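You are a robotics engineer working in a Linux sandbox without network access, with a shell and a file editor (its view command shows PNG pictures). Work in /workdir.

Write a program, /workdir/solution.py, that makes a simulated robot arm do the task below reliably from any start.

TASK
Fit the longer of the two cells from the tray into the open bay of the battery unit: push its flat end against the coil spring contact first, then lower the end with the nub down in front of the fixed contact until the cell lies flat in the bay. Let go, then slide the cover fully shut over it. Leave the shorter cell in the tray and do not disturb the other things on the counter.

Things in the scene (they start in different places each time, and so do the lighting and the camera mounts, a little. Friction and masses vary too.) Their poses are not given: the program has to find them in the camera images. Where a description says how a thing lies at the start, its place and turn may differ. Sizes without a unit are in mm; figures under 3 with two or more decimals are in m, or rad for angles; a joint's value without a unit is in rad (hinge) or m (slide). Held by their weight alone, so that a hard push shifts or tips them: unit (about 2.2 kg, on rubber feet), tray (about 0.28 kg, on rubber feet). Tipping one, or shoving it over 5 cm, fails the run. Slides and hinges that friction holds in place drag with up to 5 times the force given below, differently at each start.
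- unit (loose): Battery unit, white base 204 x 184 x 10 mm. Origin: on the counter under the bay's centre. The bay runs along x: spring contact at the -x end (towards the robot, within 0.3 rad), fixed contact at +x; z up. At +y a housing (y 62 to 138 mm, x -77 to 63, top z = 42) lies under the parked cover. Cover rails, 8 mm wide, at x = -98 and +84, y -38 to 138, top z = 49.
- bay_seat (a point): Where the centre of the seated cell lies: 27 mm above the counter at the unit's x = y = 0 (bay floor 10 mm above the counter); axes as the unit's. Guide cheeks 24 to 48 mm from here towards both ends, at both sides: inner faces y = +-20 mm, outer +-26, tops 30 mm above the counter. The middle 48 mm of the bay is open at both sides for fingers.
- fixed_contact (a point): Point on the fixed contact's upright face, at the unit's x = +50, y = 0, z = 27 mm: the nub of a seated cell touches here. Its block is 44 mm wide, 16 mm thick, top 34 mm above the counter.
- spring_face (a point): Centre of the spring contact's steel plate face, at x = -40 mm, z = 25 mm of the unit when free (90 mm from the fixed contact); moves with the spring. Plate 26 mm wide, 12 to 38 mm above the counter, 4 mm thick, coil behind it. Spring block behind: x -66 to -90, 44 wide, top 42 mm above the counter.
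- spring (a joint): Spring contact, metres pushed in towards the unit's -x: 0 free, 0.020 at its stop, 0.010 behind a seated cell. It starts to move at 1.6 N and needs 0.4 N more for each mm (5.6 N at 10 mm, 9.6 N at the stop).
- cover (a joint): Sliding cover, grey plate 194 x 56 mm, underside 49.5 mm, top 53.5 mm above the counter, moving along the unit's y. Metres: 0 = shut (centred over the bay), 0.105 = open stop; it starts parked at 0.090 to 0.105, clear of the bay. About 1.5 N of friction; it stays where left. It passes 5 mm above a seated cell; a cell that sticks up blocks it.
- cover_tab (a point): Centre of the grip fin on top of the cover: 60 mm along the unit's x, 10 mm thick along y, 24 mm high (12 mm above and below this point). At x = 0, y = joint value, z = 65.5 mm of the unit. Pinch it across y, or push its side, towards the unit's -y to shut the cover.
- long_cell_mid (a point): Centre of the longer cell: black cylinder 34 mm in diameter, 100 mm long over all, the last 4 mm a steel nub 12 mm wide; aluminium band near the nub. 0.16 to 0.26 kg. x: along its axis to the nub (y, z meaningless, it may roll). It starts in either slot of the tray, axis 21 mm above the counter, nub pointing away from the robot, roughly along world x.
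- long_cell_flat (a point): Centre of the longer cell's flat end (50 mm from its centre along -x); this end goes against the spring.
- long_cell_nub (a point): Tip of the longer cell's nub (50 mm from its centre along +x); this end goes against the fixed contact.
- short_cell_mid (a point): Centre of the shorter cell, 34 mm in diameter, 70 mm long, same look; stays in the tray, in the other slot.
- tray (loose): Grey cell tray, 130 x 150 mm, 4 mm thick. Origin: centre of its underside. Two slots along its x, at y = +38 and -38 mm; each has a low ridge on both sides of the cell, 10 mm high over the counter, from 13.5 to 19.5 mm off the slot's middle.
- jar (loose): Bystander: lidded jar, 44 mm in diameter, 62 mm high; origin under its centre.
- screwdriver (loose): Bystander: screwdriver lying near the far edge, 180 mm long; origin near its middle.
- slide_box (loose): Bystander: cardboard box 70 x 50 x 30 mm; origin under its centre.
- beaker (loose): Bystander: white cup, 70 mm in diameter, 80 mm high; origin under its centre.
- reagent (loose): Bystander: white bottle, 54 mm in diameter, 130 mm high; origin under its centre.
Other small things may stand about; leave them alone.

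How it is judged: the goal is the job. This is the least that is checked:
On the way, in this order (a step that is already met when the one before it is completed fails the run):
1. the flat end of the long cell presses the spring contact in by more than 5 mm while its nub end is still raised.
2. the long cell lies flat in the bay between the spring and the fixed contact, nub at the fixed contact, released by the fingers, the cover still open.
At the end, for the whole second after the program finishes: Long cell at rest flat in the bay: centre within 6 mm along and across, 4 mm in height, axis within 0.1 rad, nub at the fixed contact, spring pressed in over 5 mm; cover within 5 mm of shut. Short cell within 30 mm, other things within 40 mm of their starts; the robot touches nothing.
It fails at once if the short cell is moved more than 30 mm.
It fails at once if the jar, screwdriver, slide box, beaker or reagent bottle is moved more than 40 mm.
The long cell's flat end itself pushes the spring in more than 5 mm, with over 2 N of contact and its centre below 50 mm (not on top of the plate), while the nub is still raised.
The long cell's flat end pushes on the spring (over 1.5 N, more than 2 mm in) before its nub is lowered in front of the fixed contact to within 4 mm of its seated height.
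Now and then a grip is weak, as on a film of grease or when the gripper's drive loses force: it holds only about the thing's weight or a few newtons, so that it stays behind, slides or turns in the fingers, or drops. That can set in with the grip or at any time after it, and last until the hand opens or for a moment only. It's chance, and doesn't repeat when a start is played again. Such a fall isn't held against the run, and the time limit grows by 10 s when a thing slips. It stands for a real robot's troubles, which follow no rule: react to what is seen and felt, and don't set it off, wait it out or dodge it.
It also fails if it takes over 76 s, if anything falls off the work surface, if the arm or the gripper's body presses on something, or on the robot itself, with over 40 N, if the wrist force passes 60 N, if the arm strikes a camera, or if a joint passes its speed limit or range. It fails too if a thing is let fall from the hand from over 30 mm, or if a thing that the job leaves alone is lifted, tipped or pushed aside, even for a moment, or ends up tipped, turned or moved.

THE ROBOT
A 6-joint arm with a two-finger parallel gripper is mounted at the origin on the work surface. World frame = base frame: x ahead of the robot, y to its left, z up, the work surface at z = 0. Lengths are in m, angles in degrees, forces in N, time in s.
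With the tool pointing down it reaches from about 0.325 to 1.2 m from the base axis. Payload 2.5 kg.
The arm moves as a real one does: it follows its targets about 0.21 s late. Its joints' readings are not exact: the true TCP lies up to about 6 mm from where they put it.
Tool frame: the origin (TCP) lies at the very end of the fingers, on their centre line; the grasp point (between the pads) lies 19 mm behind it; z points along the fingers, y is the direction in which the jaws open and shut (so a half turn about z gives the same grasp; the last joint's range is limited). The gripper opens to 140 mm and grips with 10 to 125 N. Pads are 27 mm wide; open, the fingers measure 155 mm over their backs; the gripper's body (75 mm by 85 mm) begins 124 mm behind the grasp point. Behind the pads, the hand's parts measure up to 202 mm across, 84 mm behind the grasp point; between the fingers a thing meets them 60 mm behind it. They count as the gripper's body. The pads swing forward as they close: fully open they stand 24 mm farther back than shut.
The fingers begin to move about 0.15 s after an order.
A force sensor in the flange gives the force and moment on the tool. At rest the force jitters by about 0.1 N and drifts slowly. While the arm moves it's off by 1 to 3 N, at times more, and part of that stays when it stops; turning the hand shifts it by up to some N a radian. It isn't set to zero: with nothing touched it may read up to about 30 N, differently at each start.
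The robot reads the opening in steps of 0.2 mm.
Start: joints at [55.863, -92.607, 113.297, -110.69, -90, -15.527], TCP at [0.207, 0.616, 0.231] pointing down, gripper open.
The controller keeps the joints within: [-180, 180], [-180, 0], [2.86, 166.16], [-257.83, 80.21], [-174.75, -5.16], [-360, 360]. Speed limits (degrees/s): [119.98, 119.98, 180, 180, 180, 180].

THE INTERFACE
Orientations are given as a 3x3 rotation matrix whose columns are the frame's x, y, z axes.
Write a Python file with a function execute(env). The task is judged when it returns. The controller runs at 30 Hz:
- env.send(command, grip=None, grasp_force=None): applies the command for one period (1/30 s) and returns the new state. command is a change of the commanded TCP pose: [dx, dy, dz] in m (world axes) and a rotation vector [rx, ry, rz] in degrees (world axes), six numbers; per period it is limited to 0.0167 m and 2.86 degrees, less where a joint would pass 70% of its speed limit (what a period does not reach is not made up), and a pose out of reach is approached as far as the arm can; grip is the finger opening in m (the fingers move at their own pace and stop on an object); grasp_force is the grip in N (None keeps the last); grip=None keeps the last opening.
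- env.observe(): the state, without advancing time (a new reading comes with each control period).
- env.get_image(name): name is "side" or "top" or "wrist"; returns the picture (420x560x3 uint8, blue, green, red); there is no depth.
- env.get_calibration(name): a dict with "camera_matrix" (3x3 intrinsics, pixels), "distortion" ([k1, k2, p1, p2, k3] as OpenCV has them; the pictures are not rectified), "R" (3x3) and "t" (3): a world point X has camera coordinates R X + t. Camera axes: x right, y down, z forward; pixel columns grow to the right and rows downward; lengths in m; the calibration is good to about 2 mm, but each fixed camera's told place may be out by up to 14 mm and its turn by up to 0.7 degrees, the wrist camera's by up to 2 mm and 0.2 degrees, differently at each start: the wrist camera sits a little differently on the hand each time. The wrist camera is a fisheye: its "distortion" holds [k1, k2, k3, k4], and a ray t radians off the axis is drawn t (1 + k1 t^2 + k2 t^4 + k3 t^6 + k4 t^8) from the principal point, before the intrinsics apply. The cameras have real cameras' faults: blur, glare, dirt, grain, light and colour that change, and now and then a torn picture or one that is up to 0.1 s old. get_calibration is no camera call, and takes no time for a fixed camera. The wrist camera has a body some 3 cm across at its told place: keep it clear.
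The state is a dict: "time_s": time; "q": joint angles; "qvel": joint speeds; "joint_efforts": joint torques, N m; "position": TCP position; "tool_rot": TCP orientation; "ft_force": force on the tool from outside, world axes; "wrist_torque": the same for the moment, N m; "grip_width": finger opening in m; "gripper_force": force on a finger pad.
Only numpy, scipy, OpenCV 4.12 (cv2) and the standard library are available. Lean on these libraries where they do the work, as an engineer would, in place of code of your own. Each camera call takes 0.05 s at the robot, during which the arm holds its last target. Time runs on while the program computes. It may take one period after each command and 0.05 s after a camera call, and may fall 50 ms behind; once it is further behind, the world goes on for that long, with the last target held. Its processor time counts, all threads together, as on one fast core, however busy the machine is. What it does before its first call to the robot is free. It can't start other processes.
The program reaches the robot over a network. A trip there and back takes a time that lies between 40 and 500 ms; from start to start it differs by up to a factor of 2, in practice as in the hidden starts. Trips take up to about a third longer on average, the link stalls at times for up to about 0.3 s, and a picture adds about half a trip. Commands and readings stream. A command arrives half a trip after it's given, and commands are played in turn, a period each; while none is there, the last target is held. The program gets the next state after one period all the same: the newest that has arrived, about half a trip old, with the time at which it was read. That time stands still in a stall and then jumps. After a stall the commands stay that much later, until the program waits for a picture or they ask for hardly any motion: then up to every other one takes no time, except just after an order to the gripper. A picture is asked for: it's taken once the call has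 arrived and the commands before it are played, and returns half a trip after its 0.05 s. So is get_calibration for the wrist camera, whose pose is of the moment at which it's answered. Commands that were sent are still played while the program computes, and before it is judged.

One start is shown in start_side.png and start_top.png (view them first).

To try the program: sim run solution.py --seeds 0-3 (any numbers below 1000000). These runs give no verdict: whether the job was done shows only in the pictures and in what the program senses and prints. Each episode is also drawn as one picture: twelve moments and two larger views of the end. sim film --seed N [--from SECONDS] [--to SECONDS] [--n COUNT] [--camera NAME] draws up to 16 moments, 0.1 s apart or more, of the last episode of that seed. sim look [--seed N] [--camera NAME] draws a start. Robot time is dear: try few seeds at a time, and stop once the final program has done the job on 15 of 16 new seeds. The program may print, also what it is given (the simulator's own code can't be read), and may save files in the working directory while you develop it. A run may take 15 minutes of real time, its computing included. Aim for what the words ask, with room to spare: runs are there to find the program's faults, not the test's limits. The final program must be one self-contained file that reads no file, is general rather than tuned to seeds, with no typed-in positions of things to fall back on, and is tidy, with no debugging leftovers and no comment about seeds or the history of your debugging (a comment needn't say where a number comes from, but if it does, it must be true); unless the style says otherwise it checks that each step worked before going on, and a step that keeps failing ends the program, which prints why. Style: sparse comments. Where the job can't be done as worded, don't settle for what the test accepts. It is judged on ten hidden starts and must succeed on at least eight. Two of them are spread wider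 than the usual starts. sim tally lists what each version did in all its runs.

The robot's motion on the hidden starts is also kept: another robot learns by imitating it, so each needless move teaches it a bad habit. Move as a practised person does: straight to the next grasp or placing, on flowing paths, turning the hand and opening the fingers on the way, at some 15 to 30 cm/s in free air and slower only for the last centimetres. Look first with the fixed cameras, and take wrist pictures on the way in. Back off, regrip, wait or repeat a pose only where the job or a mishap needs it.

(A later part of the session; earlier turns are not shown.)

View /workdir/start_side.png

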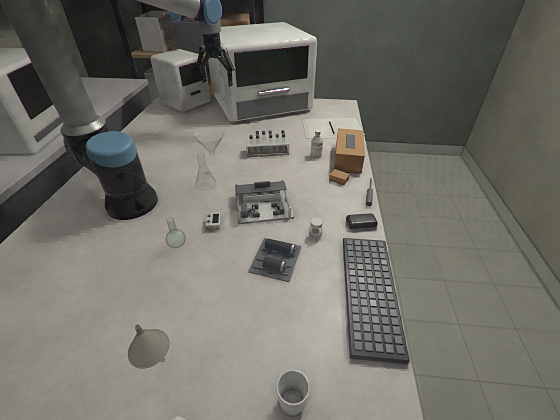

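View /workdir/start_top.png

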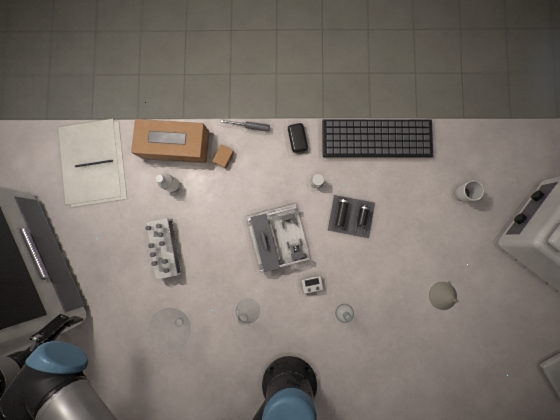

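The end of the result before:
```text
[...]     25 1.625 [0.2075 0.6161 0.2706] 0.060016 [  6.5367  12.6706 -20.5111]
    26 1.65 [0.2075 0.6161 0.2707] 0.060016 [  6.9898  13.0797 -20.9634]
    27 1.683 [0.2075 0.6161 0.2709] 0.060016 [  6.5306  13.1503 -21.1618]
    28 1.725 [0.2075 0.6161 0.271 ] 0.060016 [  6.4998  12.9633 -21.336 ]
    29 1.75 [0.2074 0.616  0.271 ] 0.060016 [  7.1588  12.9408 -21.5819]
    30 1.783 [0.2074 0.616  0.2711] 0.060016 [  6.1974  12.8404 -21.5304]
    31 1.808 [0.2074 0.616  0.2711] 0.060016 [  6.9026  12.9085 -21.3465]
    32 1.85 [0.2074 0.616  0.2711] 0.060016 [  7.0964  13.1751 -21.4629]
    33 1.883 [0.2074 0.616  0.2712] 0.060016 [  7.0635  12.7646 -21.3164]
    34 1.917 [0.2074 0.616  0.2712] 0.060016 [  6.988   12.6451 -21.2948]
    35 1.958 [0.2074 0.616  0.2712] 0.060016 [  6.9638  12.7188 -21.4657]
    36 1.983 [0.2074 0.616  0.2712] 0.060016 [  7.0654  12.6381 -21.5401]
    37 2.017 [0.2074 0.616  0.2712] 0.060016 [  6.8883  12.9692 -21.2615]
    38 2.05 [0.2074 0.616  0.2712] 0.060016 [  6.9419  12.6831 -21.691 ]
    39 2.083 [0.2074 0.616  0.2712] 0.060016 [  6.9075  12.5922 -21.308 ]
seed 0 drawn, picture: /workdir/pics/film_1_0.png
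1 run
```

```bash
cd /workdir; cat > t0.py <<'E'
import numpy as np, pickle, cv2
d=pickle.load(open('data/p0.pkl','rb'))
out=[]
for n in ('top','side'):
    im,c=d[n]
    xs=np.arange(0.85,0.3,-0.0007); ys=np.arange(0.25,-0.35,-0.0007)
    X,Y=np.meshgrid(xs,ys,indexing='ij')
    P=np.stack([X,Y,0*X+0.02],-1).reshape(-1,3)
    uv=cv2.projectPoints(P,cv2.Rodrigues(c['R'])[0],c['t'],c['camera_matrix'],c['distortion'])[0].reshape(*X.shape,2).astype('f4')
    out.append(cv2.remap(im,uv,None,cv2.INTER_CUBIC))
cv2.imwrite('m.png',np.hstack(out))
E
python3 t0.py
```

View /workdir/m.png

View /workdir/pics/film_1_0.png

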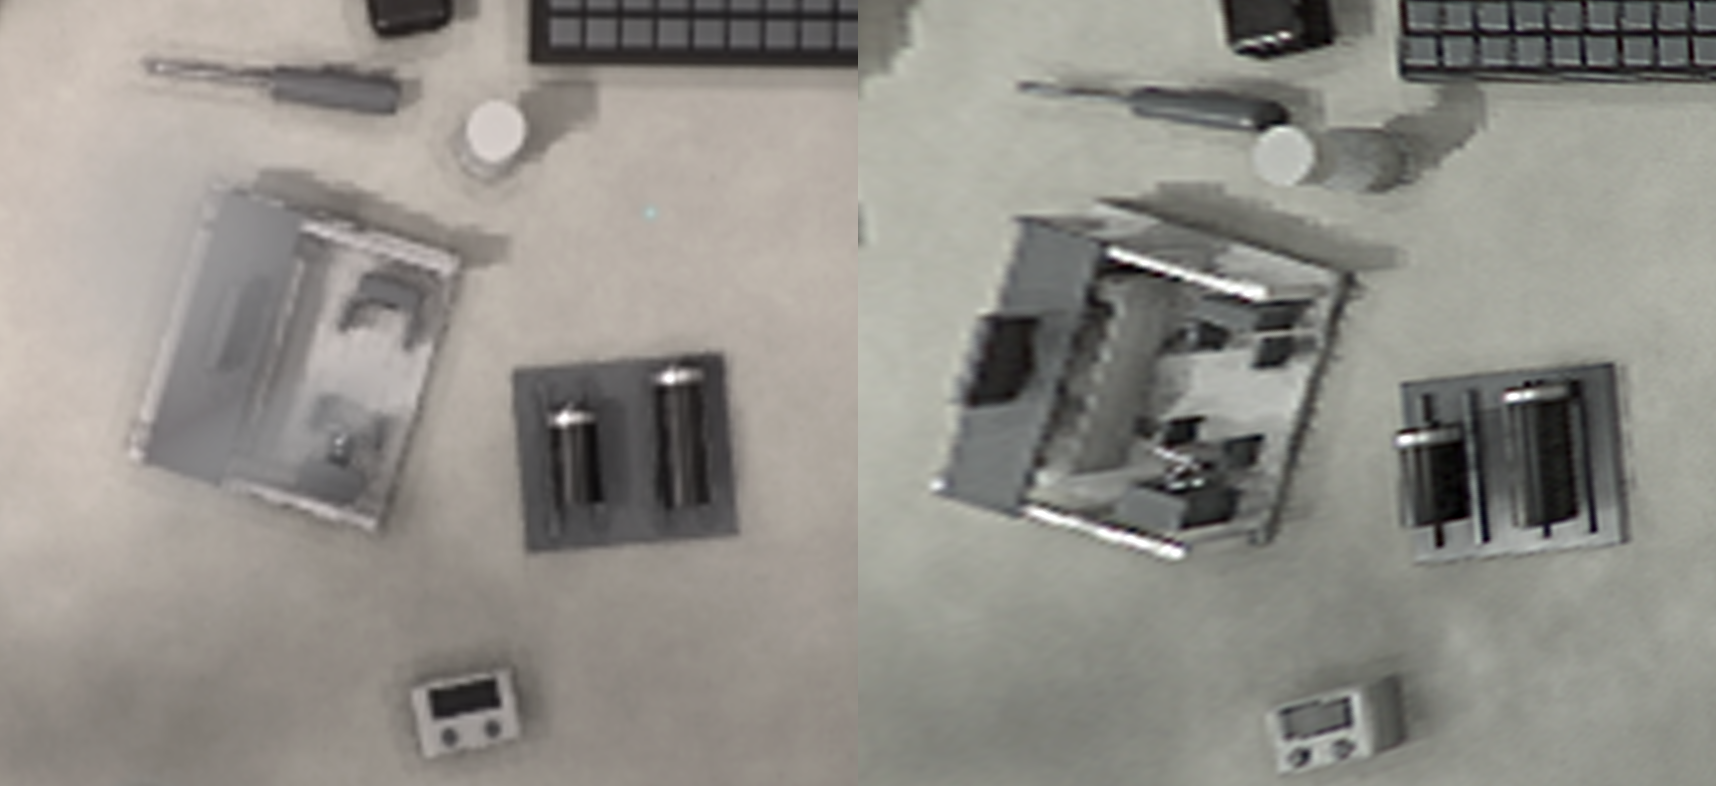

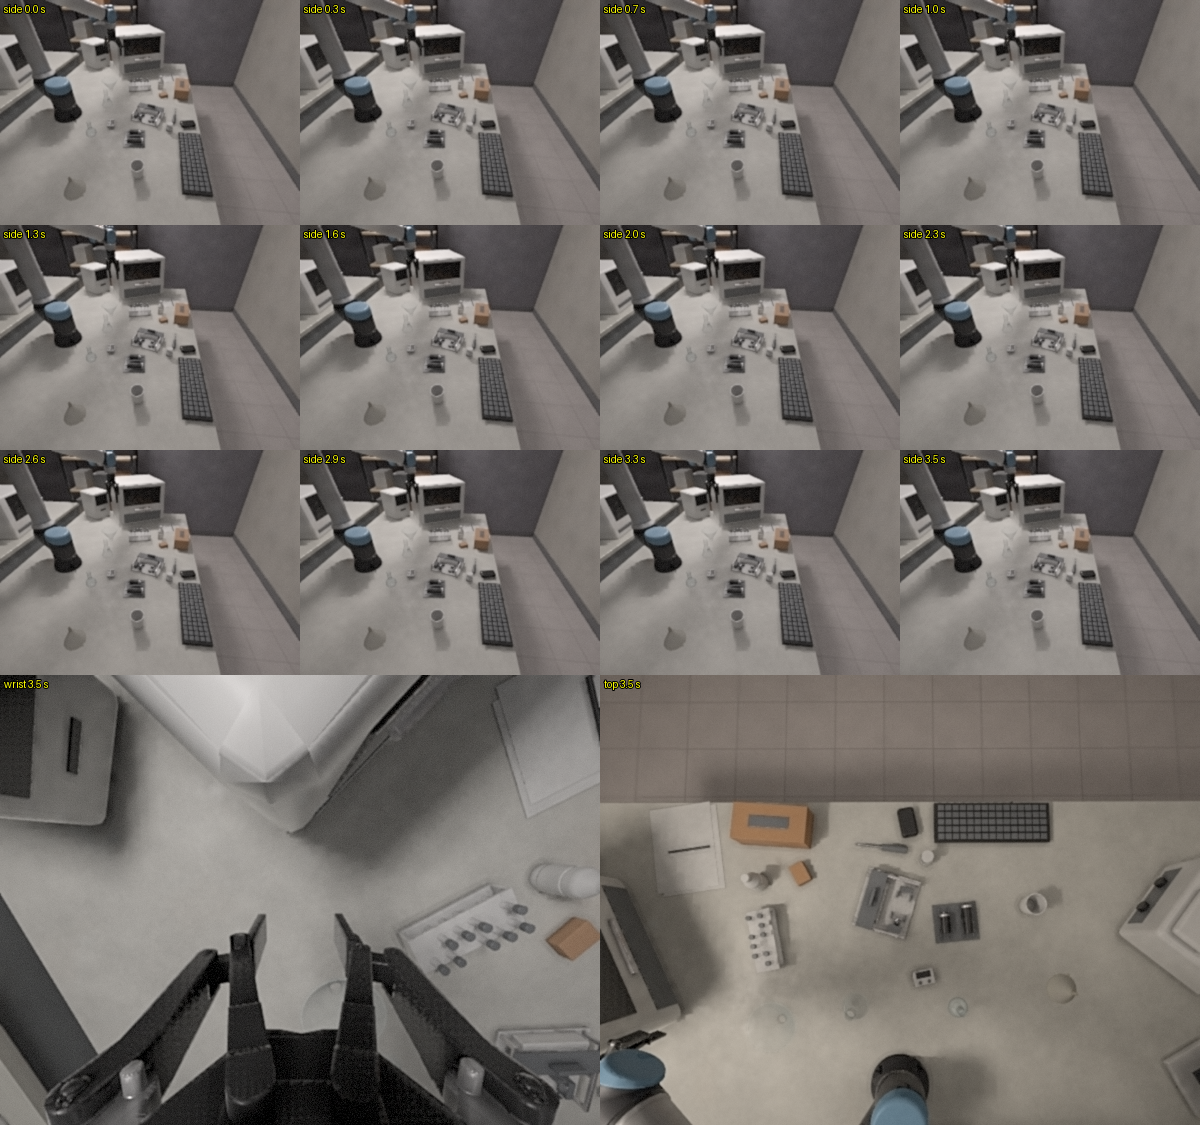

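```bash
cd /workdir; cat > p1.py <<'E'
import numpy as np, pickle
from scipy.spatial.transform import Rotation as Ro
def rot(yaw,tilt=0): return (Ro.from_euler('z',yaw,degrees=True)*Ro.from_euler('y',-tilt,degrees=True)).as_matrix()@np.diag([1.,-1,-1])
def execute(env):
    np.set_printoptions(precision=4,suppress=True)
    s=env.observe(); p=s['position'].copy(); R=s['tool_rot'].copy(); L=[]
    def go(p1,R1,g):
        nonlocal p,R
        p1=np.array(p1); rv=Ro.from_matrix(R1@R.T).as_rotvec(degrees=True)
        n=int(max(np.linalg.norm(p1-p)/0.2,np.linalg.norm(rv)/35,0.5)*30)
        u=np.linspace(0,1,n+1); u=u*u*(3-2*u)
        for du in np.diff(u): env.send(np.r_[(p1-p)*du,rv*du],grip=g)
        for i in range(18): s=env.send(np.zeros(6))
        p,R=p1,R1
        im=env.get_image('wrist'); c=env.get_calibration('wrist'); s=env.observe()
        Rt=s['tool_rot']
        print(s['position']-p,Ro.from_matrix(Rt@R.T).as_rotvec(degrees=True),s['ft_force'],Rt.T@(-c['R'].T@c['t']-s['position']),Ro.from_matrix(Rt.T@c['R'].T).as_rotvec(degrees=True))
        L.append((im,c,s))
    go([0.59,0,0.2],rot(0),0.07)
    go([0.544,-0.227,0.11],rot(4),0.07)
    go([0.544,-0.227,0.07],rot(4),0.07)
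    go([0.59,-0.1,0.12],rot(0),0.14)
    go([0.57,0,0.09],rot(-16.5),0.14)
    go([0.59,0,0.08],rot(-16.5,22),0.034)
    go([0.57,0,0.10],rot(-16.5,-20),0.1)
    go([0.60,0.02,0.10],rot(-106.5,-20),0.14)
    go([0.60,0.02,0.10],rot(-106.5,0),0.0)
    pickle.dump(L,open('data/p1.pkl','wb'))
E
sim run p1.py --seeds 0; python3 -c "
import cv2,numpy as np,pickle
I=[l[0] for l in pickle.load(open('data/p1.pkl','rb'))]
cv2.imwrite('m.png',np.vstack([np.hstack(I[k:k+3]) for k in (0,3,6)]))"
```

View /workdir/m.png

```text
seed 0: ran (21.42 s)
  peaks (forces smoothed over 0.04 s; joint_speed as a share of its limit): {'wrist_N': 1.65, 'joint_speed': 0.39}
  printed:
    [-0.  0.  0.] [-0.0003 -0.0005  0.0001] [ 12.0348   7.1017 -20.6161] [ 0.0747 -0.0007 -0.2235] [-10.2223 -10.1775  89.5896]
    [-0.  0.  0.] [-0.0002 -0.0002 -0.0013] [ 12.658    7.1545 -20.8144] [ 0.0747 -0.0007 -0.2235] [-10.2221 -10.1772  89.589 ]
    [-0.  0.  0.] [ 0.0006 -0.0001 -0.0003] [ 13.1104   7.462  -21.0629] [ 0.0747 -0.0007 -0.2235] [-10.2226 -10.1767  89.5898]
    [-0. -0.  0.] [-0.0005  0.     -0.0007] [ 12.0942   5.5434 -20.7732] [ 0.0747 -0.0007 -0.2235] [-10.2217 -10.1771  89.5889]
    [ 0. -0.  0.] [-0.0007 -0.002   0.0017] [ 11.7506   4.0386 -21.3903] [ 0.0747 -0.0007 -0.2235] [-10.2238 -10.1786  89.5883]
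    [-0.  0. -0.] [ 0.0008  0.0032 -0.    ] [ 11.9729   4.8072 -17.4998] [ 0.0747 -0.0007 -0.2235] [-10.222  -10.1771  89.59  ]
    [0. 0. 0.] [-0.0008 -0.003  -0.0012] [ 11.5504   4.1027 -23.6398] [ 0.0747 -0.0007 -0.2235] [-10.2235 -10.1774  89.5889]
    [-0.  0.  0.] [-0.0007  0.0005  0.0016] [  4.6319  -1.3375 -22.6981] [ 0.0747 -0.0007 -0.2235] [-10.2225 -10.1778  89.5899]
    [-0.  0.  0.] [ 0.0028  0.0004 -0.0009] [  4.5816  -1.422  -19.8921] [ 0.0747 -0.0007 -0.2235] [-10.2218 -10.1778  89.5887]
seed 0 drawn, picture: /workdir/pics/film_2_0.png
1 run
```

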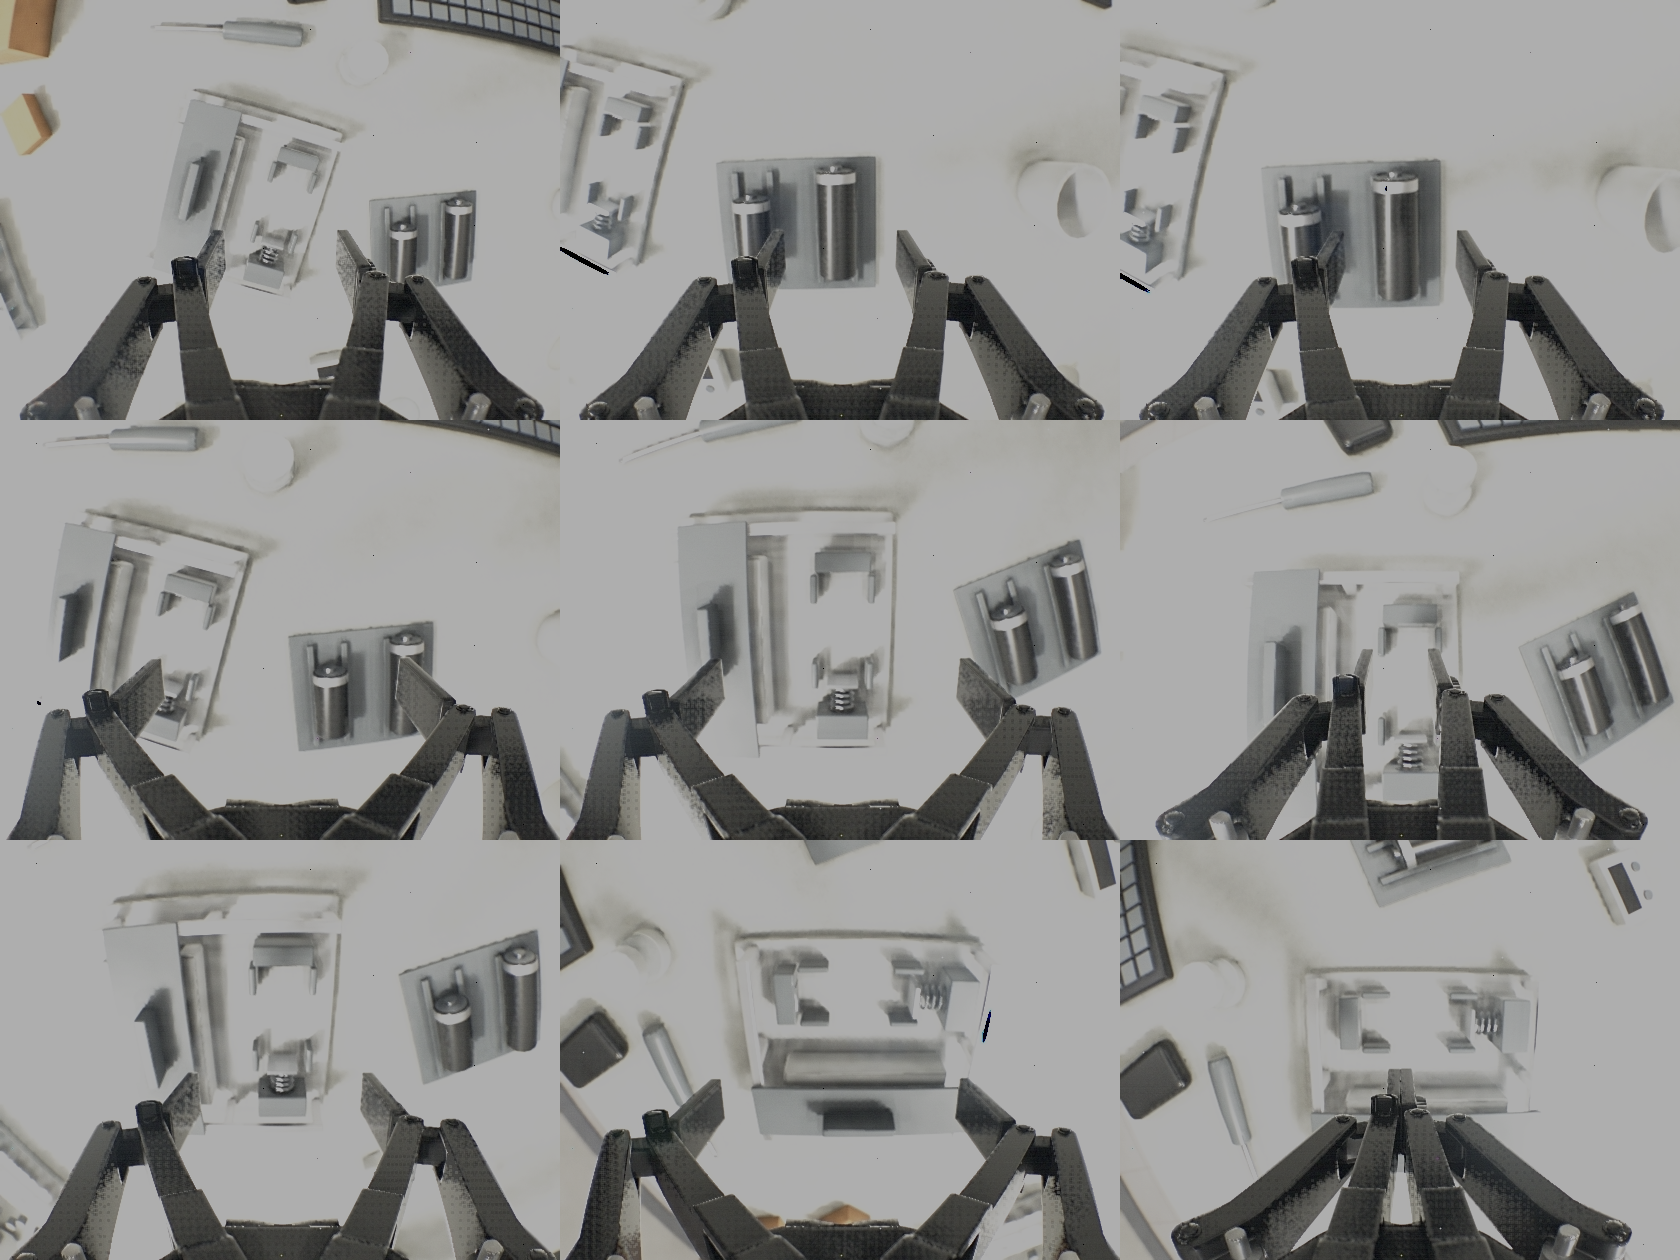

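```bash
cd /workdir; cat > t1.py <<'E'
import numpy as np, pickle, cv2
L=pickle.load(open('data/p1.pkl','rb'))
def crop(i,x0,y0,w=280,h=270,k=3):
    im=L[i][0][y0:y0+h,x0:x0+w].astype('f4')
    im=np.clip((im-30)*1.7,0,255).astype('u1')
    return cv2.resize(im,None,fx=k,fy=k,interpolation=cv2.INTER_CUBIC)
cv2.imwrite('m.png',np.vstack([np.hstack([crop(4,90,80),crop(7,160,60)]),np.hstack([crop(2,110,90),crop(5,100,130)])]))
E
python3 t1.py
```

View /workdir/m.png

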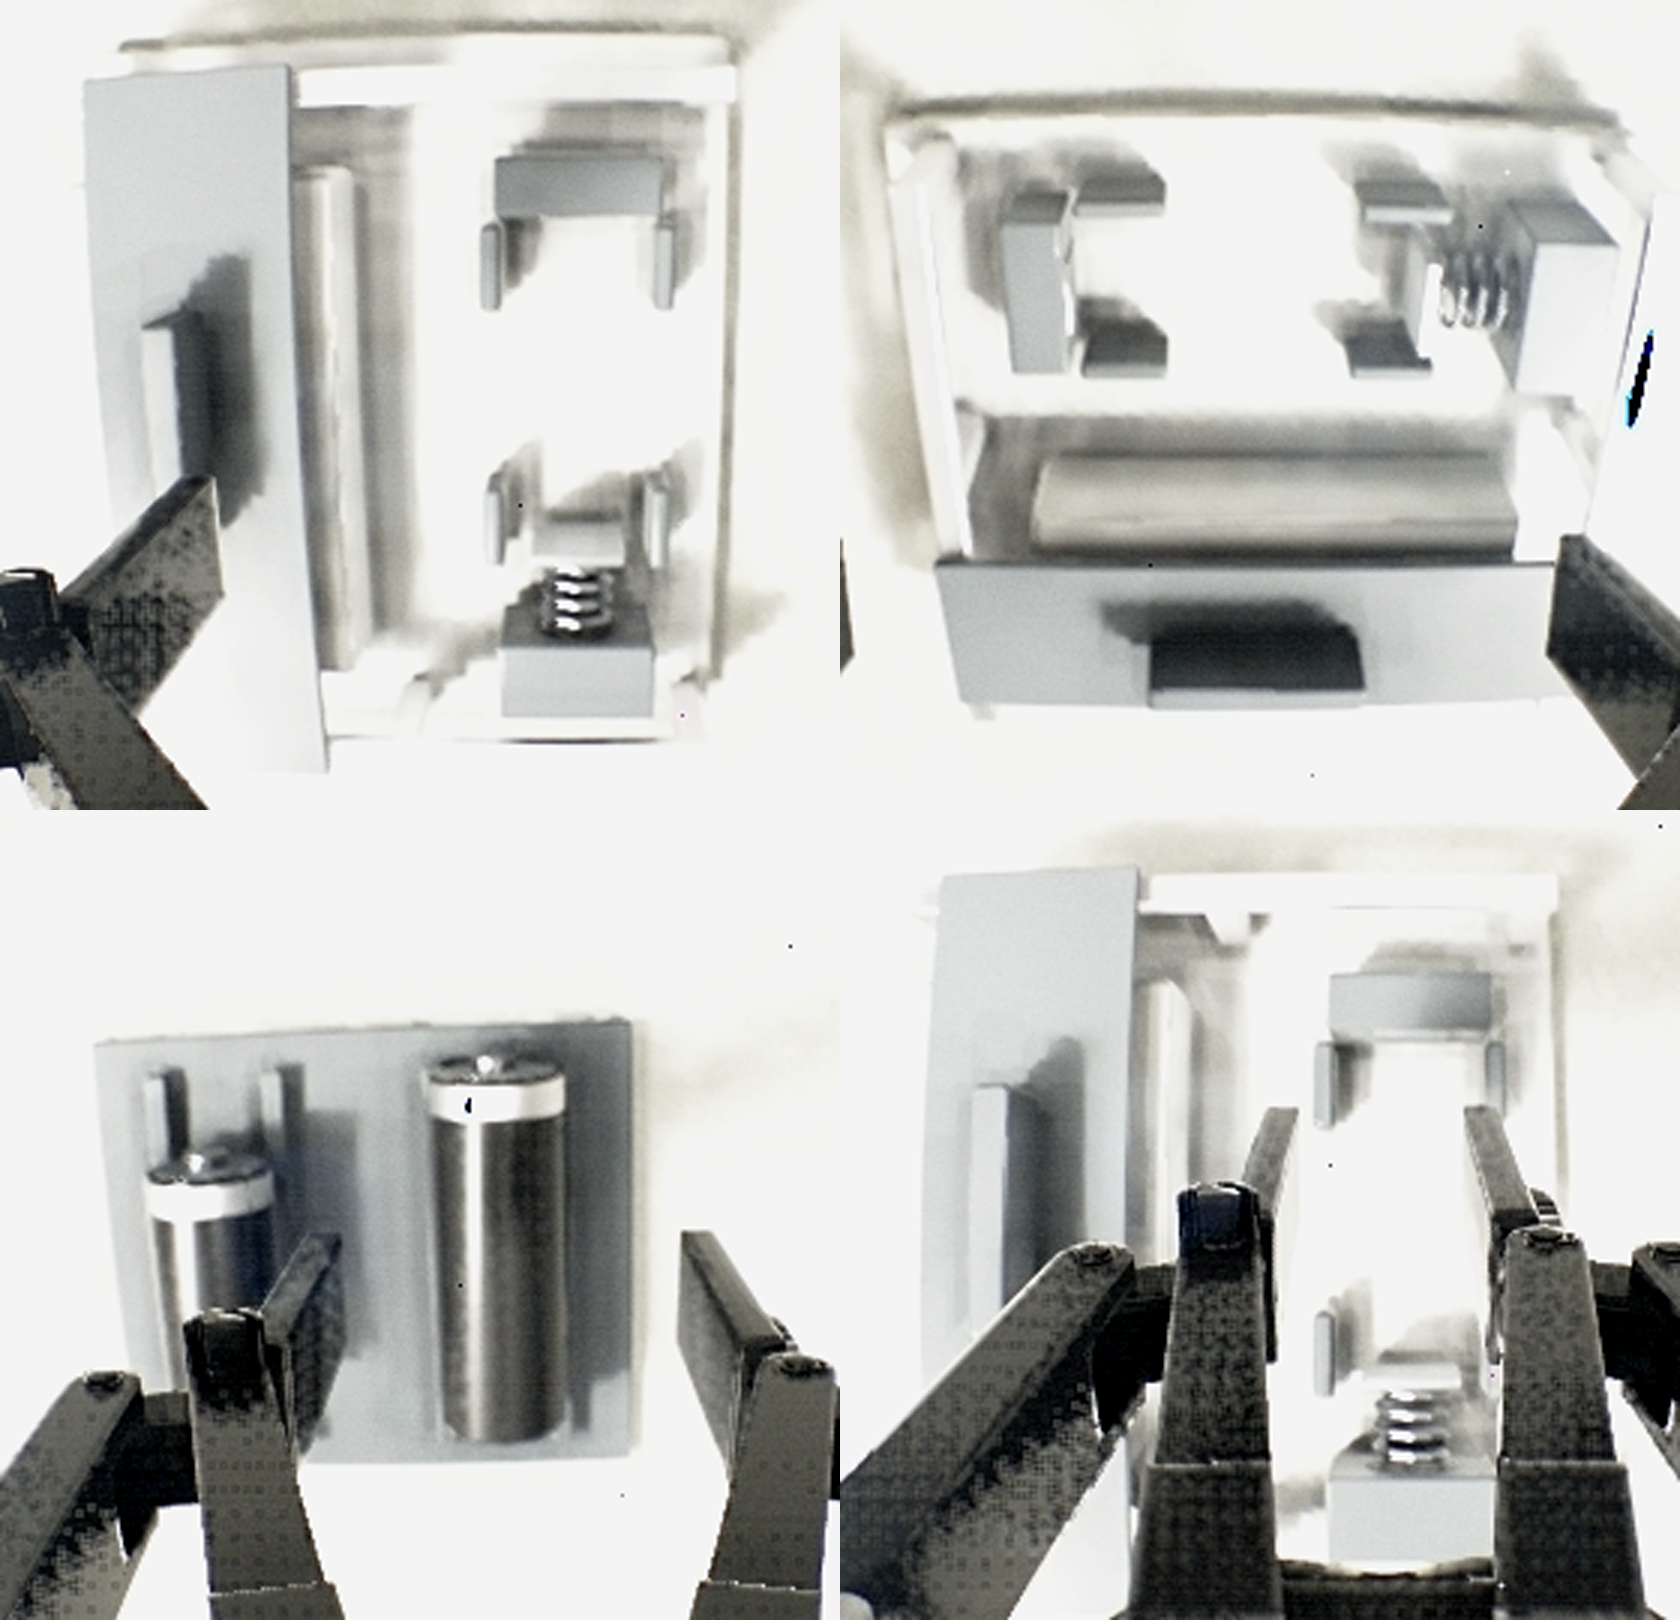

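```bash
cd /workdir; cat > vis.py <<'E'
import cv2
import numpy as np
from scipy.spatial.transform import Rotation

cv2.setNumThreads(1)
MM = 0.001
X, Y, Z = np.eye(3)

# Boxes are (x0, x1, y0, y1, z0, z1) in their owner's frame.
UNIT_BOXES = MM * np.array([
    (-109, 95, -46, 138, 0, 10), (-77, 63, 62, 138, 10, 42),
    (-102, -94, -38, 138, 43, 49), (80, 88, -38, 138, 43, 49),
    (50, 66, -22, 22, 10, 34), (-90, -66, -22, 22, 10, 42),
    (24, 48, 20, 26, 10, 30), (24, 48, -26, -20, 10, 30),
    (-48, -24, 20, 26, 10, 30), (-48, -24, -26, -20, 10, 30)])
COVER_BOXES = MM * np.array([(-104, 90, -28, 28, 49.5, 53.5), (-30, 30, -5, 5, 53.5, 77.5)])
TRAY_BOXES = MM * np.array([(-65, 65, -75, 75, 0, 4)])
RADIUS, LONG, SHORT, NUB = 17 * MM, 100 * MM, 70 * MM, 4 * MM
BAND = (6 * MM, 14 * MM)


def turn(yaw, pitch=0.0):
    """Frame whose x axis has this heading and rises by this pitch (rad)."""
    return cv2.Rodrigues(yaw * Z)[0] @ cv2.Rodrigues(-pitch * Y)[0]


def unit_vector(v):
    return v / np.maximum(np.linalg.norm(v, axis=-1, keepdims=True), 1e-12)


def pad_setback(width):
    """How far the swinging fingers' ends stand behind the TCP at this opening."""
    return 0.1 * (1 - np.sqrt(1 - (5 * width - 0.05) ** 2))


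class View:
    """One picture with its camera model."""

    def __init__(self, image, calibration, fisheye=False):
        self.K = np.asarray(calibration["camera_matrix"], float)
        self.dist = np.asarray(calibration["distortion"], float)
        self.R = np.asarray(calibration["R"], float)
        self.t = np.asarray(calibration["t"], float)
        self.eye = -self.R.T @ self.t
        self.fisheye = fisheye
        self.image = image
        grey = cv2.cvtColor(image, cv2.COLOR_BGR2GRAY).astype(np.float32)
        self.grey = cv2.GaussianBlur(grey, (0, 0), 0.7) / max(float(np.percentile(grey[::4, ::4], 85)), 1.0)
        self.clear = np.ones(grey.shape, np.float32)

    def project(self, points):
        c = points @ self.R.T + self.t
        xy, z = c[..., :2], c[..., 2:]
        if self.fisheye:
            r = np.maximum(np.hypot(xy[..., :1], xy[..., 1:]), 1e-9)
            angle = np.arctan2(r, z)
            xy = xy * (angle * np.polyval([*self.dist[::-1], 1], angle ** 2) / r)
        else:
            k1, k2, p1, p2, k3 = self.dist
            xy = xy / z
            r2 = (xy ** 2).sum(-1, keepdims=True)
            xy = xy * (np.polyval([k3, k2, k1, 1], r2) + 2 * (xy @ [[p2], [p1]])) + r2 * [p2, p1]
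        return xy @ self.K[:2, :2].T + self.K[:2, 2]

    def brightness(self, pixels):
        return cv2.remap(self.grey, pixels.astype(np.float32), None, cv2.INTER_CUBIC, borderMode=cv2.BORDER_REPLICATE)

    def shows(self, pixels):
        return cv2.remap(self.clear, pixels.astype(np.float32), None, cv2.INTER_NEAREST) > 0

    def mask_hand(self, position, rotation, width):
        h, back = width / 2 / MM, pad_setback(width) / MM
        pad = [(x, y, z - back) for x in (-15, 15) for y, z in ((h - 2, 1), (h + 10, 1), (h - 2, -70), (h + 14, -70))]
        links = [(x, y, z) for x in (-18, 18) for y, z in
                 ((h - 2, -62 - back), (h + 33, -62 - back), (h - 2, -100 - back), (10, -135), (72, -135))]
        body = [(x, y, z) for x in (-30, 18) for y in (-50, 50) for z in (-138, -160)]
        for part in (pad, links, body):
            for side in (1, -1):
                corners = self.project(MM * np.array(part) * [1, side, 1] @ rotation.T + position)
                cv2.fillConvexPoly(self.clear, cv2.convexHull(corners.round().astype(np.int32)), 0)
        self.clear = cv2.erode(self.clear, np.ones((7, 7)), borderValue=0)


def behind_boxes(points, eye, boxes):
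    ray = (eye - points)[:, None] + 1e-12
    a = (boxes[:, 0::2] + 0.2 * MM - points[:, None]) / ray
    b = (boxes[:, 1::2] - 0.2 * MM - points[:, None]) / ray
    enter, leave = np.minimum(a, b).max(-1), np.maximum(a, b).min(-1)
    return ((enter < leave) & (leave > 0)).any(1)


def top_edges(boxes, spacing=4 * MM):
    """Points along the upper edges of the boxes, and their tangents."""
    points, tangents = [], []
    for x0, x1, y0, y1, _, z in boxes:
        corners = np.array([(x0, y0, z), (x1, y0, z), (x1, y1, z), (x0, y1, z)])
        step = spacing if max(x1 - x0, y1 - y0) > 0.1 else spacing / 2
        for a, b in zip(corners, np.roll(corners, -1, 0)):
            n = max(int(np.linalg.norm(b - a) / step), 2)
            points.append(np.linspace(a, b, n + 1)[1:-1])
            tangents.append(np.tile(unit_vector(b - a), (n - 1, 1)))
    return np.vstack(points), np.vstack(tangents)


UNIT_EDGES, COVER_EDGES, TRAY_EDGES = top_edges(UNIT_BOXES), top_edges(COVER_BOXES), top_edges(TRAY_BOXES)


# A pose is (x, y, z, yaw, extra): extra is the cover's travel for the unit and the pitch for a cell.
# An outline function picks the edges seen from `eye` and returns a function that places them for a pose.
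def unit_outline(pose, eye):
    points, tangents = (np.vstack(pair) for pair in zip(UNIT_EDGES, COVER_EDGES))
    slide = np.outer(np.arange(len(points)) >= len(UNIT_EDGES[0]), Y)
    boxes = np.vstack([UNIT_BOXES, COVER_BOXES + pose[4] * np.repeat(Y, 2)])
    seen = ~behind_boxes(points + pose[4] * slide, (eye - pose[:3]) @ turn(pose[3]), boxes)
    points, tangents, slide = points[seen], tangents[seen], slide[seen]
    return lambda p: ((points + p[4] * slide) @ turn(p[3]).T + p[:3], tangents @ turn(p[3]).T)


def tray_outline(pose, eye):
    points, tangents = TRAY_EDGES
    return lambda p: (points @ turn(p[3]).T + p[:3], tangents @ turn(p[3]).T)


def cell_outline(pose, eye, length=LONG):
    eye = (eye - pose[:3]) @ turn(*pose[3:])
    facing = np.arctan2(eye[2], eye[1])
    half = np.arccos(RADIUS / max(np.hypot(*eye[1:]), 2 * RADIUS))
    tip = length / 2
    points, tangents = [], []
    for angle in (facing - half, facing + half):
        along = np.arange(-tip + 2 * MM, tip - NUB, 3 * MM)
        points.append(np.outer(along, X) + RADIUS * (np.cos(angle) * Y + np.sin(angle) * Z))
        tangents.append(np.tile(X, (len(along), 1)))
    near = facing + np.arcsin(np.linspace(-0.85, 0.85, 15))
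    far = near + np.pi
    for x, angles in ((-tip, far if eye[0] < -tip else near), (tip - BAND[1], near), (tip - BAND[0], near),
                      (tip - NUB, far if eye[0] > tip - NUB else near)):
        points.append(np.c_[np.full(len(angles), x), RADIUS * np.cos(angles), RADIUS * np.sin(angles)])
        tangents.append(np.c_[0 * angles, -np.sin(angles), np.cos(angles)])
    points, tangents = np.vstack(points), np.vstack(tangents)
    return lambda p: (points @ turn(*p[3:]).T + p[:3], tangents @ turn(*p[3:]).T)


def edge_candidates(view, place, pose, reach):
    """Image edges within `reach` pixels of each outline point, with the points' Jacobian."""
    points, tangents = place(pose)
    pixels = view.project(points)
    along = unit_vector(view.project(points + 1e-4 * tangents) - pixels)
    normal = along[:, ::-1] * [1, -1]
    jacobian = np.stack([((view.project(place(pose + d)[0]) - pixels) * normal).sum(1) / 1e-5
                         for d in 1e-5 * np.eye(len(pose))], 1)
    steps = np.arange(-reach - 1, reach + 1.1, 0.5)
    line = pixels[:, None] + steps[:, None] * normal[:, None]
    slope = np.gradient(sum(view.brightness(line + k * along[:, None]) for k in (-1, 0, 1)) / 3, 0.5, axis=1)
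    size = np.abs(slope)
    before, here, after = size[:, :-2], size[:, 1:-1], size[:, 2:]
    shown = view.shows(pixels[:, None])
    i, j = np.nonzero((here > before) & (here >= after) & (here > 0.004) & shown & view.shows(line)[:, 1:-1])
    before, here, after = before[i, j], here[i, j], after[i, j]
    offset = steps[j + 1] + 0.25 * (after - before) / (2 * here - before - after + 1e-9)
    strength = here ** 2 / (here ** 2 + 0.02 ** 2)
    return i, offset, strength, np.c_[jacobian[i], np.sign(slope[i, j + 1])], shown.sum()


def fit(views, outline, guess, spread, reaches=(5, 2.5)):
    """Fit an outline to the pictures' edges. Returns the pose and the share of the outline that was found."""
    pose = np.array(guess, float)
    # The last unknown is the number of pixels by which bright areas bleed into dark ones.
    prior = np.diag(1 / np.maximum([*spread, 0.3], 1e-7) ** 2)
    for reach in reaches:
        found = [edge_candidates(v, outline(pose, v.eye), pose, reach) for v in views]
        point = np.concatenate([f[0] * len(views) + k for k, f in enumerate(found)])
        offset, strength, rows = (np.concatenate([f[k] for f in found]) for k in (1, 2, 3))
        step = np.zeros(len(pose) + 1)
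        for sigma in np.geomspace(reach / 2, 0.6, 10):
            weight = strength * np.exp(-0.5 * ((offset - rows @ step) / sigma) ** 2)
            weight /= np.bincount(point, weight)[point] + 0.3
            weighted = rows.T * weight / sigma ** 2
            step = np.linalg.solve(weighted @ rows + prior, weighted @ offset + prior @ np.r_[guess - pose, 0])
        pose += step[:-1]
    fit.bleed = step[-1]
    return pose, 1.3 * weight.sum() / max(sum(f[4] for f in found), 40)


def search(view, outline, guess, reach, yaws, step):
    """Slide and turn an outline over the counter. Returns scores[yaw, x, y] and the x, y offsets."""
    offsets = np.arange(-round(reach / step), round(reach / step) + 1) * step
    points = outline(guess, view.eye)(guess)[0]
    level = points[:, 2].mean()

    def flatten(p):
        return (view.eye + (p - view.eye) * (level - view.eye[2]) / (p[:, 2:] - view.eye[2]))[:, :2]

    half = int(np.linalg.norm(flatten(points) - guess[:2], axis=1).max() * 1.25 / step) + 2
    axis = np.arange(-half - len(offsets) // 2, half + len(offsets) // 2 + 1) * step
    pixels = view.project(np.stack(np.meshgrid(guess[0] + axis, guess[1] + axis, level, indexing="ij"), -1)[:, :, 0])
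    plan = cv2.GaussianBlur(view.brightness(pixels), (0, 0), 0.8)
    gx, gy = np.gradient(plan)
    # Doubling the angles makes edges of either polarity count alike.
    field = np.dstack([gx * gx - gy * gy, 2 * gx * gy]) * (view.shows(pixels) / (gx * gx + gy * gy + 0.02 ** 2))[..., None]
    scores = []
    for yaw in yaws:
        pose = np.r_[guess[:3], yaw, guess[4:]]
        points, tangents = outline(pose, view.eye)(pose)
        flat = flatten(points)
        tx, ty = unit_vector(flatten(points + 1e-4 * tangents) - flat).T
        cells = np.clip(((flat - guess[:2]) / step).round().astype(int) + half, 0, 2 * half)
        template = np.zeros((2 * half + 1, 2 * half + 1, 2), np.float32)
        np.add.at(template, tuple(cells.T), np.c_[ty * ty - tx * tx, -2 * tx * ty] / len(points))
        scores.append(cv2.matchTemplate(field, template, cv2.TM_CCORR))
    return np.array(scores), offsets


def best(view, outline, guess, reach, yaws, step):
    scores, offsets = search(view, outline, guess, reach, yaws, step)
    k, i, j = np.unravel_index(scores.argmax(), scores.shape)
    return np.r_[guess[0] + offsets[i], guess[1] + offsets[j], guess[2], yaws[k], guess[4:]], scores.max()
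E
cat > dbg.py <<'E'
import numpy as np, cv2
def draw(v,items,k=3,box=None):
    im=cv2.resize(v.image,None,fx=k,fy=k,interpolation=cv2.INTER_CUBIC)
    m=cv2.resize(v.clear,None,fx=k,fy=k,interpolation=cv2.INTER_NEAREST)==0
    im[m,0]=np.minimum(im[m,0].astype(int)+60,255)
    U=[]
    for (o,p),col in zip(items,[(0,0,255),(0,200,0),(0,255,255),(255,0,255),(255,255,0)]):
        uv=v.project(o(p,v.eye)(p)[0]);U.append(uv)
        for q in uv: cv2.circle(im,tuple((((q+.5)*k-.5)*16).round().astype(int)),14,col,-1,cv2.LINE_AA,4)
    if box:
        c=U[0].mean(0); x0=int(np.clip(c[0]-box[0]/2,0,560-box[0])); y0=int(np.clip(c[1]-box[1]/2,0,420-box[1]))
        im=im[int(y0*k):int(y0*k)+int(box[1]*k),int(x0*k):int(x0*k)+int(box[0]*k)]
    return im
def tile(I,n,name='m.png'):
    I=list(I)
    while len(I)%n: I.append(0*I[0])
    cv2.imwrite(name,np.vstack([np.hstack(I[k:k+n]) for k in range(0,len(I),n)]))
np.set_printoptions(precision=2,suppress=True,linewidth=200)
E
cat > t2.py <<'E'
from vis import *; from dbg import *; import pickle,time
L=pickle.load(open('data/p1.pkl','rb'))
V=[]
for im,c,s in L:
    v=View(im,c,True); v.mask_hand(s['position'],s['tool_rot'],s['grip_width']); V.append(v)
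I=[]
for i in (0,3,4,5,6,7,8):
    t=time.time()
    p,sc=best(V[i],unit_outline,np.array([.59,0,0,-.28,.098]),.04,np.arange(-.36,-.2,.025),.002);t1=time.time()
    q,su=fit([V[i]],unit_outline,p,[.005,.005,.005,.03,.008])
    print(i,p*1e3,sc,q*1e3,su,fit.bleed,t1-t,time.time()-t1)
q,su=fit([V[i] for i in (0,3,4,5,6,7,8)],unit_outline,q,[.005,.005,.005,.03,.008]);print(q*1e3,su)
for i in (4,7): I.append(draw(V[i],[(unit_outline,fit([V[i]],unit_outline,q,[.005,.005,.005,.03,.008])[0])],3,(290,270)))
for i in (0,1,2,3,4,5,6):
    p,sc=best(V[i],tray_outline,np.array([.54,-.19,0,.07]),.04,np.arange(-.1,.2,.025),.002)
    q,su=fit([V[i]],tray_outline,p,[.005,.005,.005,.03])
    pc,sc2=best(V[i],cell_outline,np.array([.54,-.22,0.021,.07,0]),.02,np.arange(-.1,.2,.025),.002)
    qc,su2=fit([V[i]],cell_outline,pc,[.005,.005,.005,.03,0])
    print(i,q*1e3,sc,su,qc*1e3,sc2,su2,fit.bleed)
    if i in(2,3): I.append(draw(V[i],[(tray_outline,q),(cell_outline,qc)],3,(290,270)))
tile(I,2)
E
python3 t2.py
```

View /workdir/m.png

```text
0 [ 576.   -4.    0. -310.   98.] 0.39387953 [ 572.92   -2.21   -7.38 -291.66   98.41] 0.624368592373812 0.4589360766404634 0.0409388542175293 0.007119894027709961
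3 [ 576.   -2.    0. -310.   98.] 0.32231677 [ 573.47   -2.63   -2.96 -293.4    99.04] 0.546052510137901 0.3922340903359808 0.03952336311340332 0.006935596466064453
4 [ 578.   -4.    0. -310.   98.] 0.38409543 [ 578.46   -3.15    1.1  -297.1    95.9 ] 0.4893148010623416 0.5785945709746635 0.040834903717041016 0.00703883171081543
5 [ 574.   -2.    0. -285.   98.] 0.18440858 [ 575.31   -3.67   -7.65 -286.96   99.53] 0.6381136290160624 -0.12812691316499933 0.04024481773376465 0.006628513336181641
6 [ 576.   -4.    0. -285.   98.] 0.34449273 [ 573.53   -2.13   -3.02 -292.17   98.42] 0.4914498883306422 0.5293894204157806 0.04036712646484375 0.006979227066040039
7 [ 576.   -2.    0. -285.   98.] 0.5171976 [ 576.88   -3.33   -1.45 -292.26   99.99] 0.5262220894351761 -0.3218685220240499 0.039752960205078125 0.006719350814819336
8 [ 576.   -4.    0. -285.   98.] 0.2638395 [ 576.59   -3.63   -2.02 -288.37   97.13] 0.7213087002396248 -0.33332895904614546 0.03960847854614258 0.0066449642181396484
[ 574.46   -2.81   -1.79 -288.58   98.29] 0.4935291695930319
0 [ 518.76 -190.86  -13.79   92.82] 0.5307971 1.0230319600747118 [ 533.88 -223.26   17.7    88.87   -0.  ] 0.6151469 0.8646323673955941 -0.5375164123068613
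1 [ 521.24 -186.59   -8.58   94.91] 0.7124662 0.9857326304741775 [ 535.24 -223.39   20.62   94.83   -0.  ] 0.6407507 0.8149831365786947 -1.0825644360238886
2 [ 521.34 -186.99   -7.42   98.2 ] 0.64482397 0.9615896298472835 [ 534.93 -223.35   19.49   77.79   -0.  ] 0.6176662 0.765811402637735 -0.8172124743100634
3 [ 519.86 -189.33  -10.64   97.51] 0.51829165 1.0141262845278756 [ 544.92 -220.19   20.86   82.39   -0.  ] 0.3524083 0.7366181460877212 0.8547491506809421
4 [ 520.24 -189.99  -10.33   98.43] 0.62601477 0.9334495610753023 [ 535.06 -221.5    19.69   93.22   -0.  ] 0.7680529 0.8174591793099362 -0.5234236089845777
5 [ 521.57 -190.35  -11.17   94.45] 0.5751342 0.9676415285213255 [ 534.98 -224.88   15.09   95.4     0.  ] 0.78461987 0.8340585562203972 -0.05192108044736953
6 [ 518.55 -190.26   -9.08   97.44] 0.79136395 0.9544780504165623 [ 532.12 -226.08   14.72   87.98    0.  ] 0.7895251 0.7740208616768501 -0.48955570925480413
```

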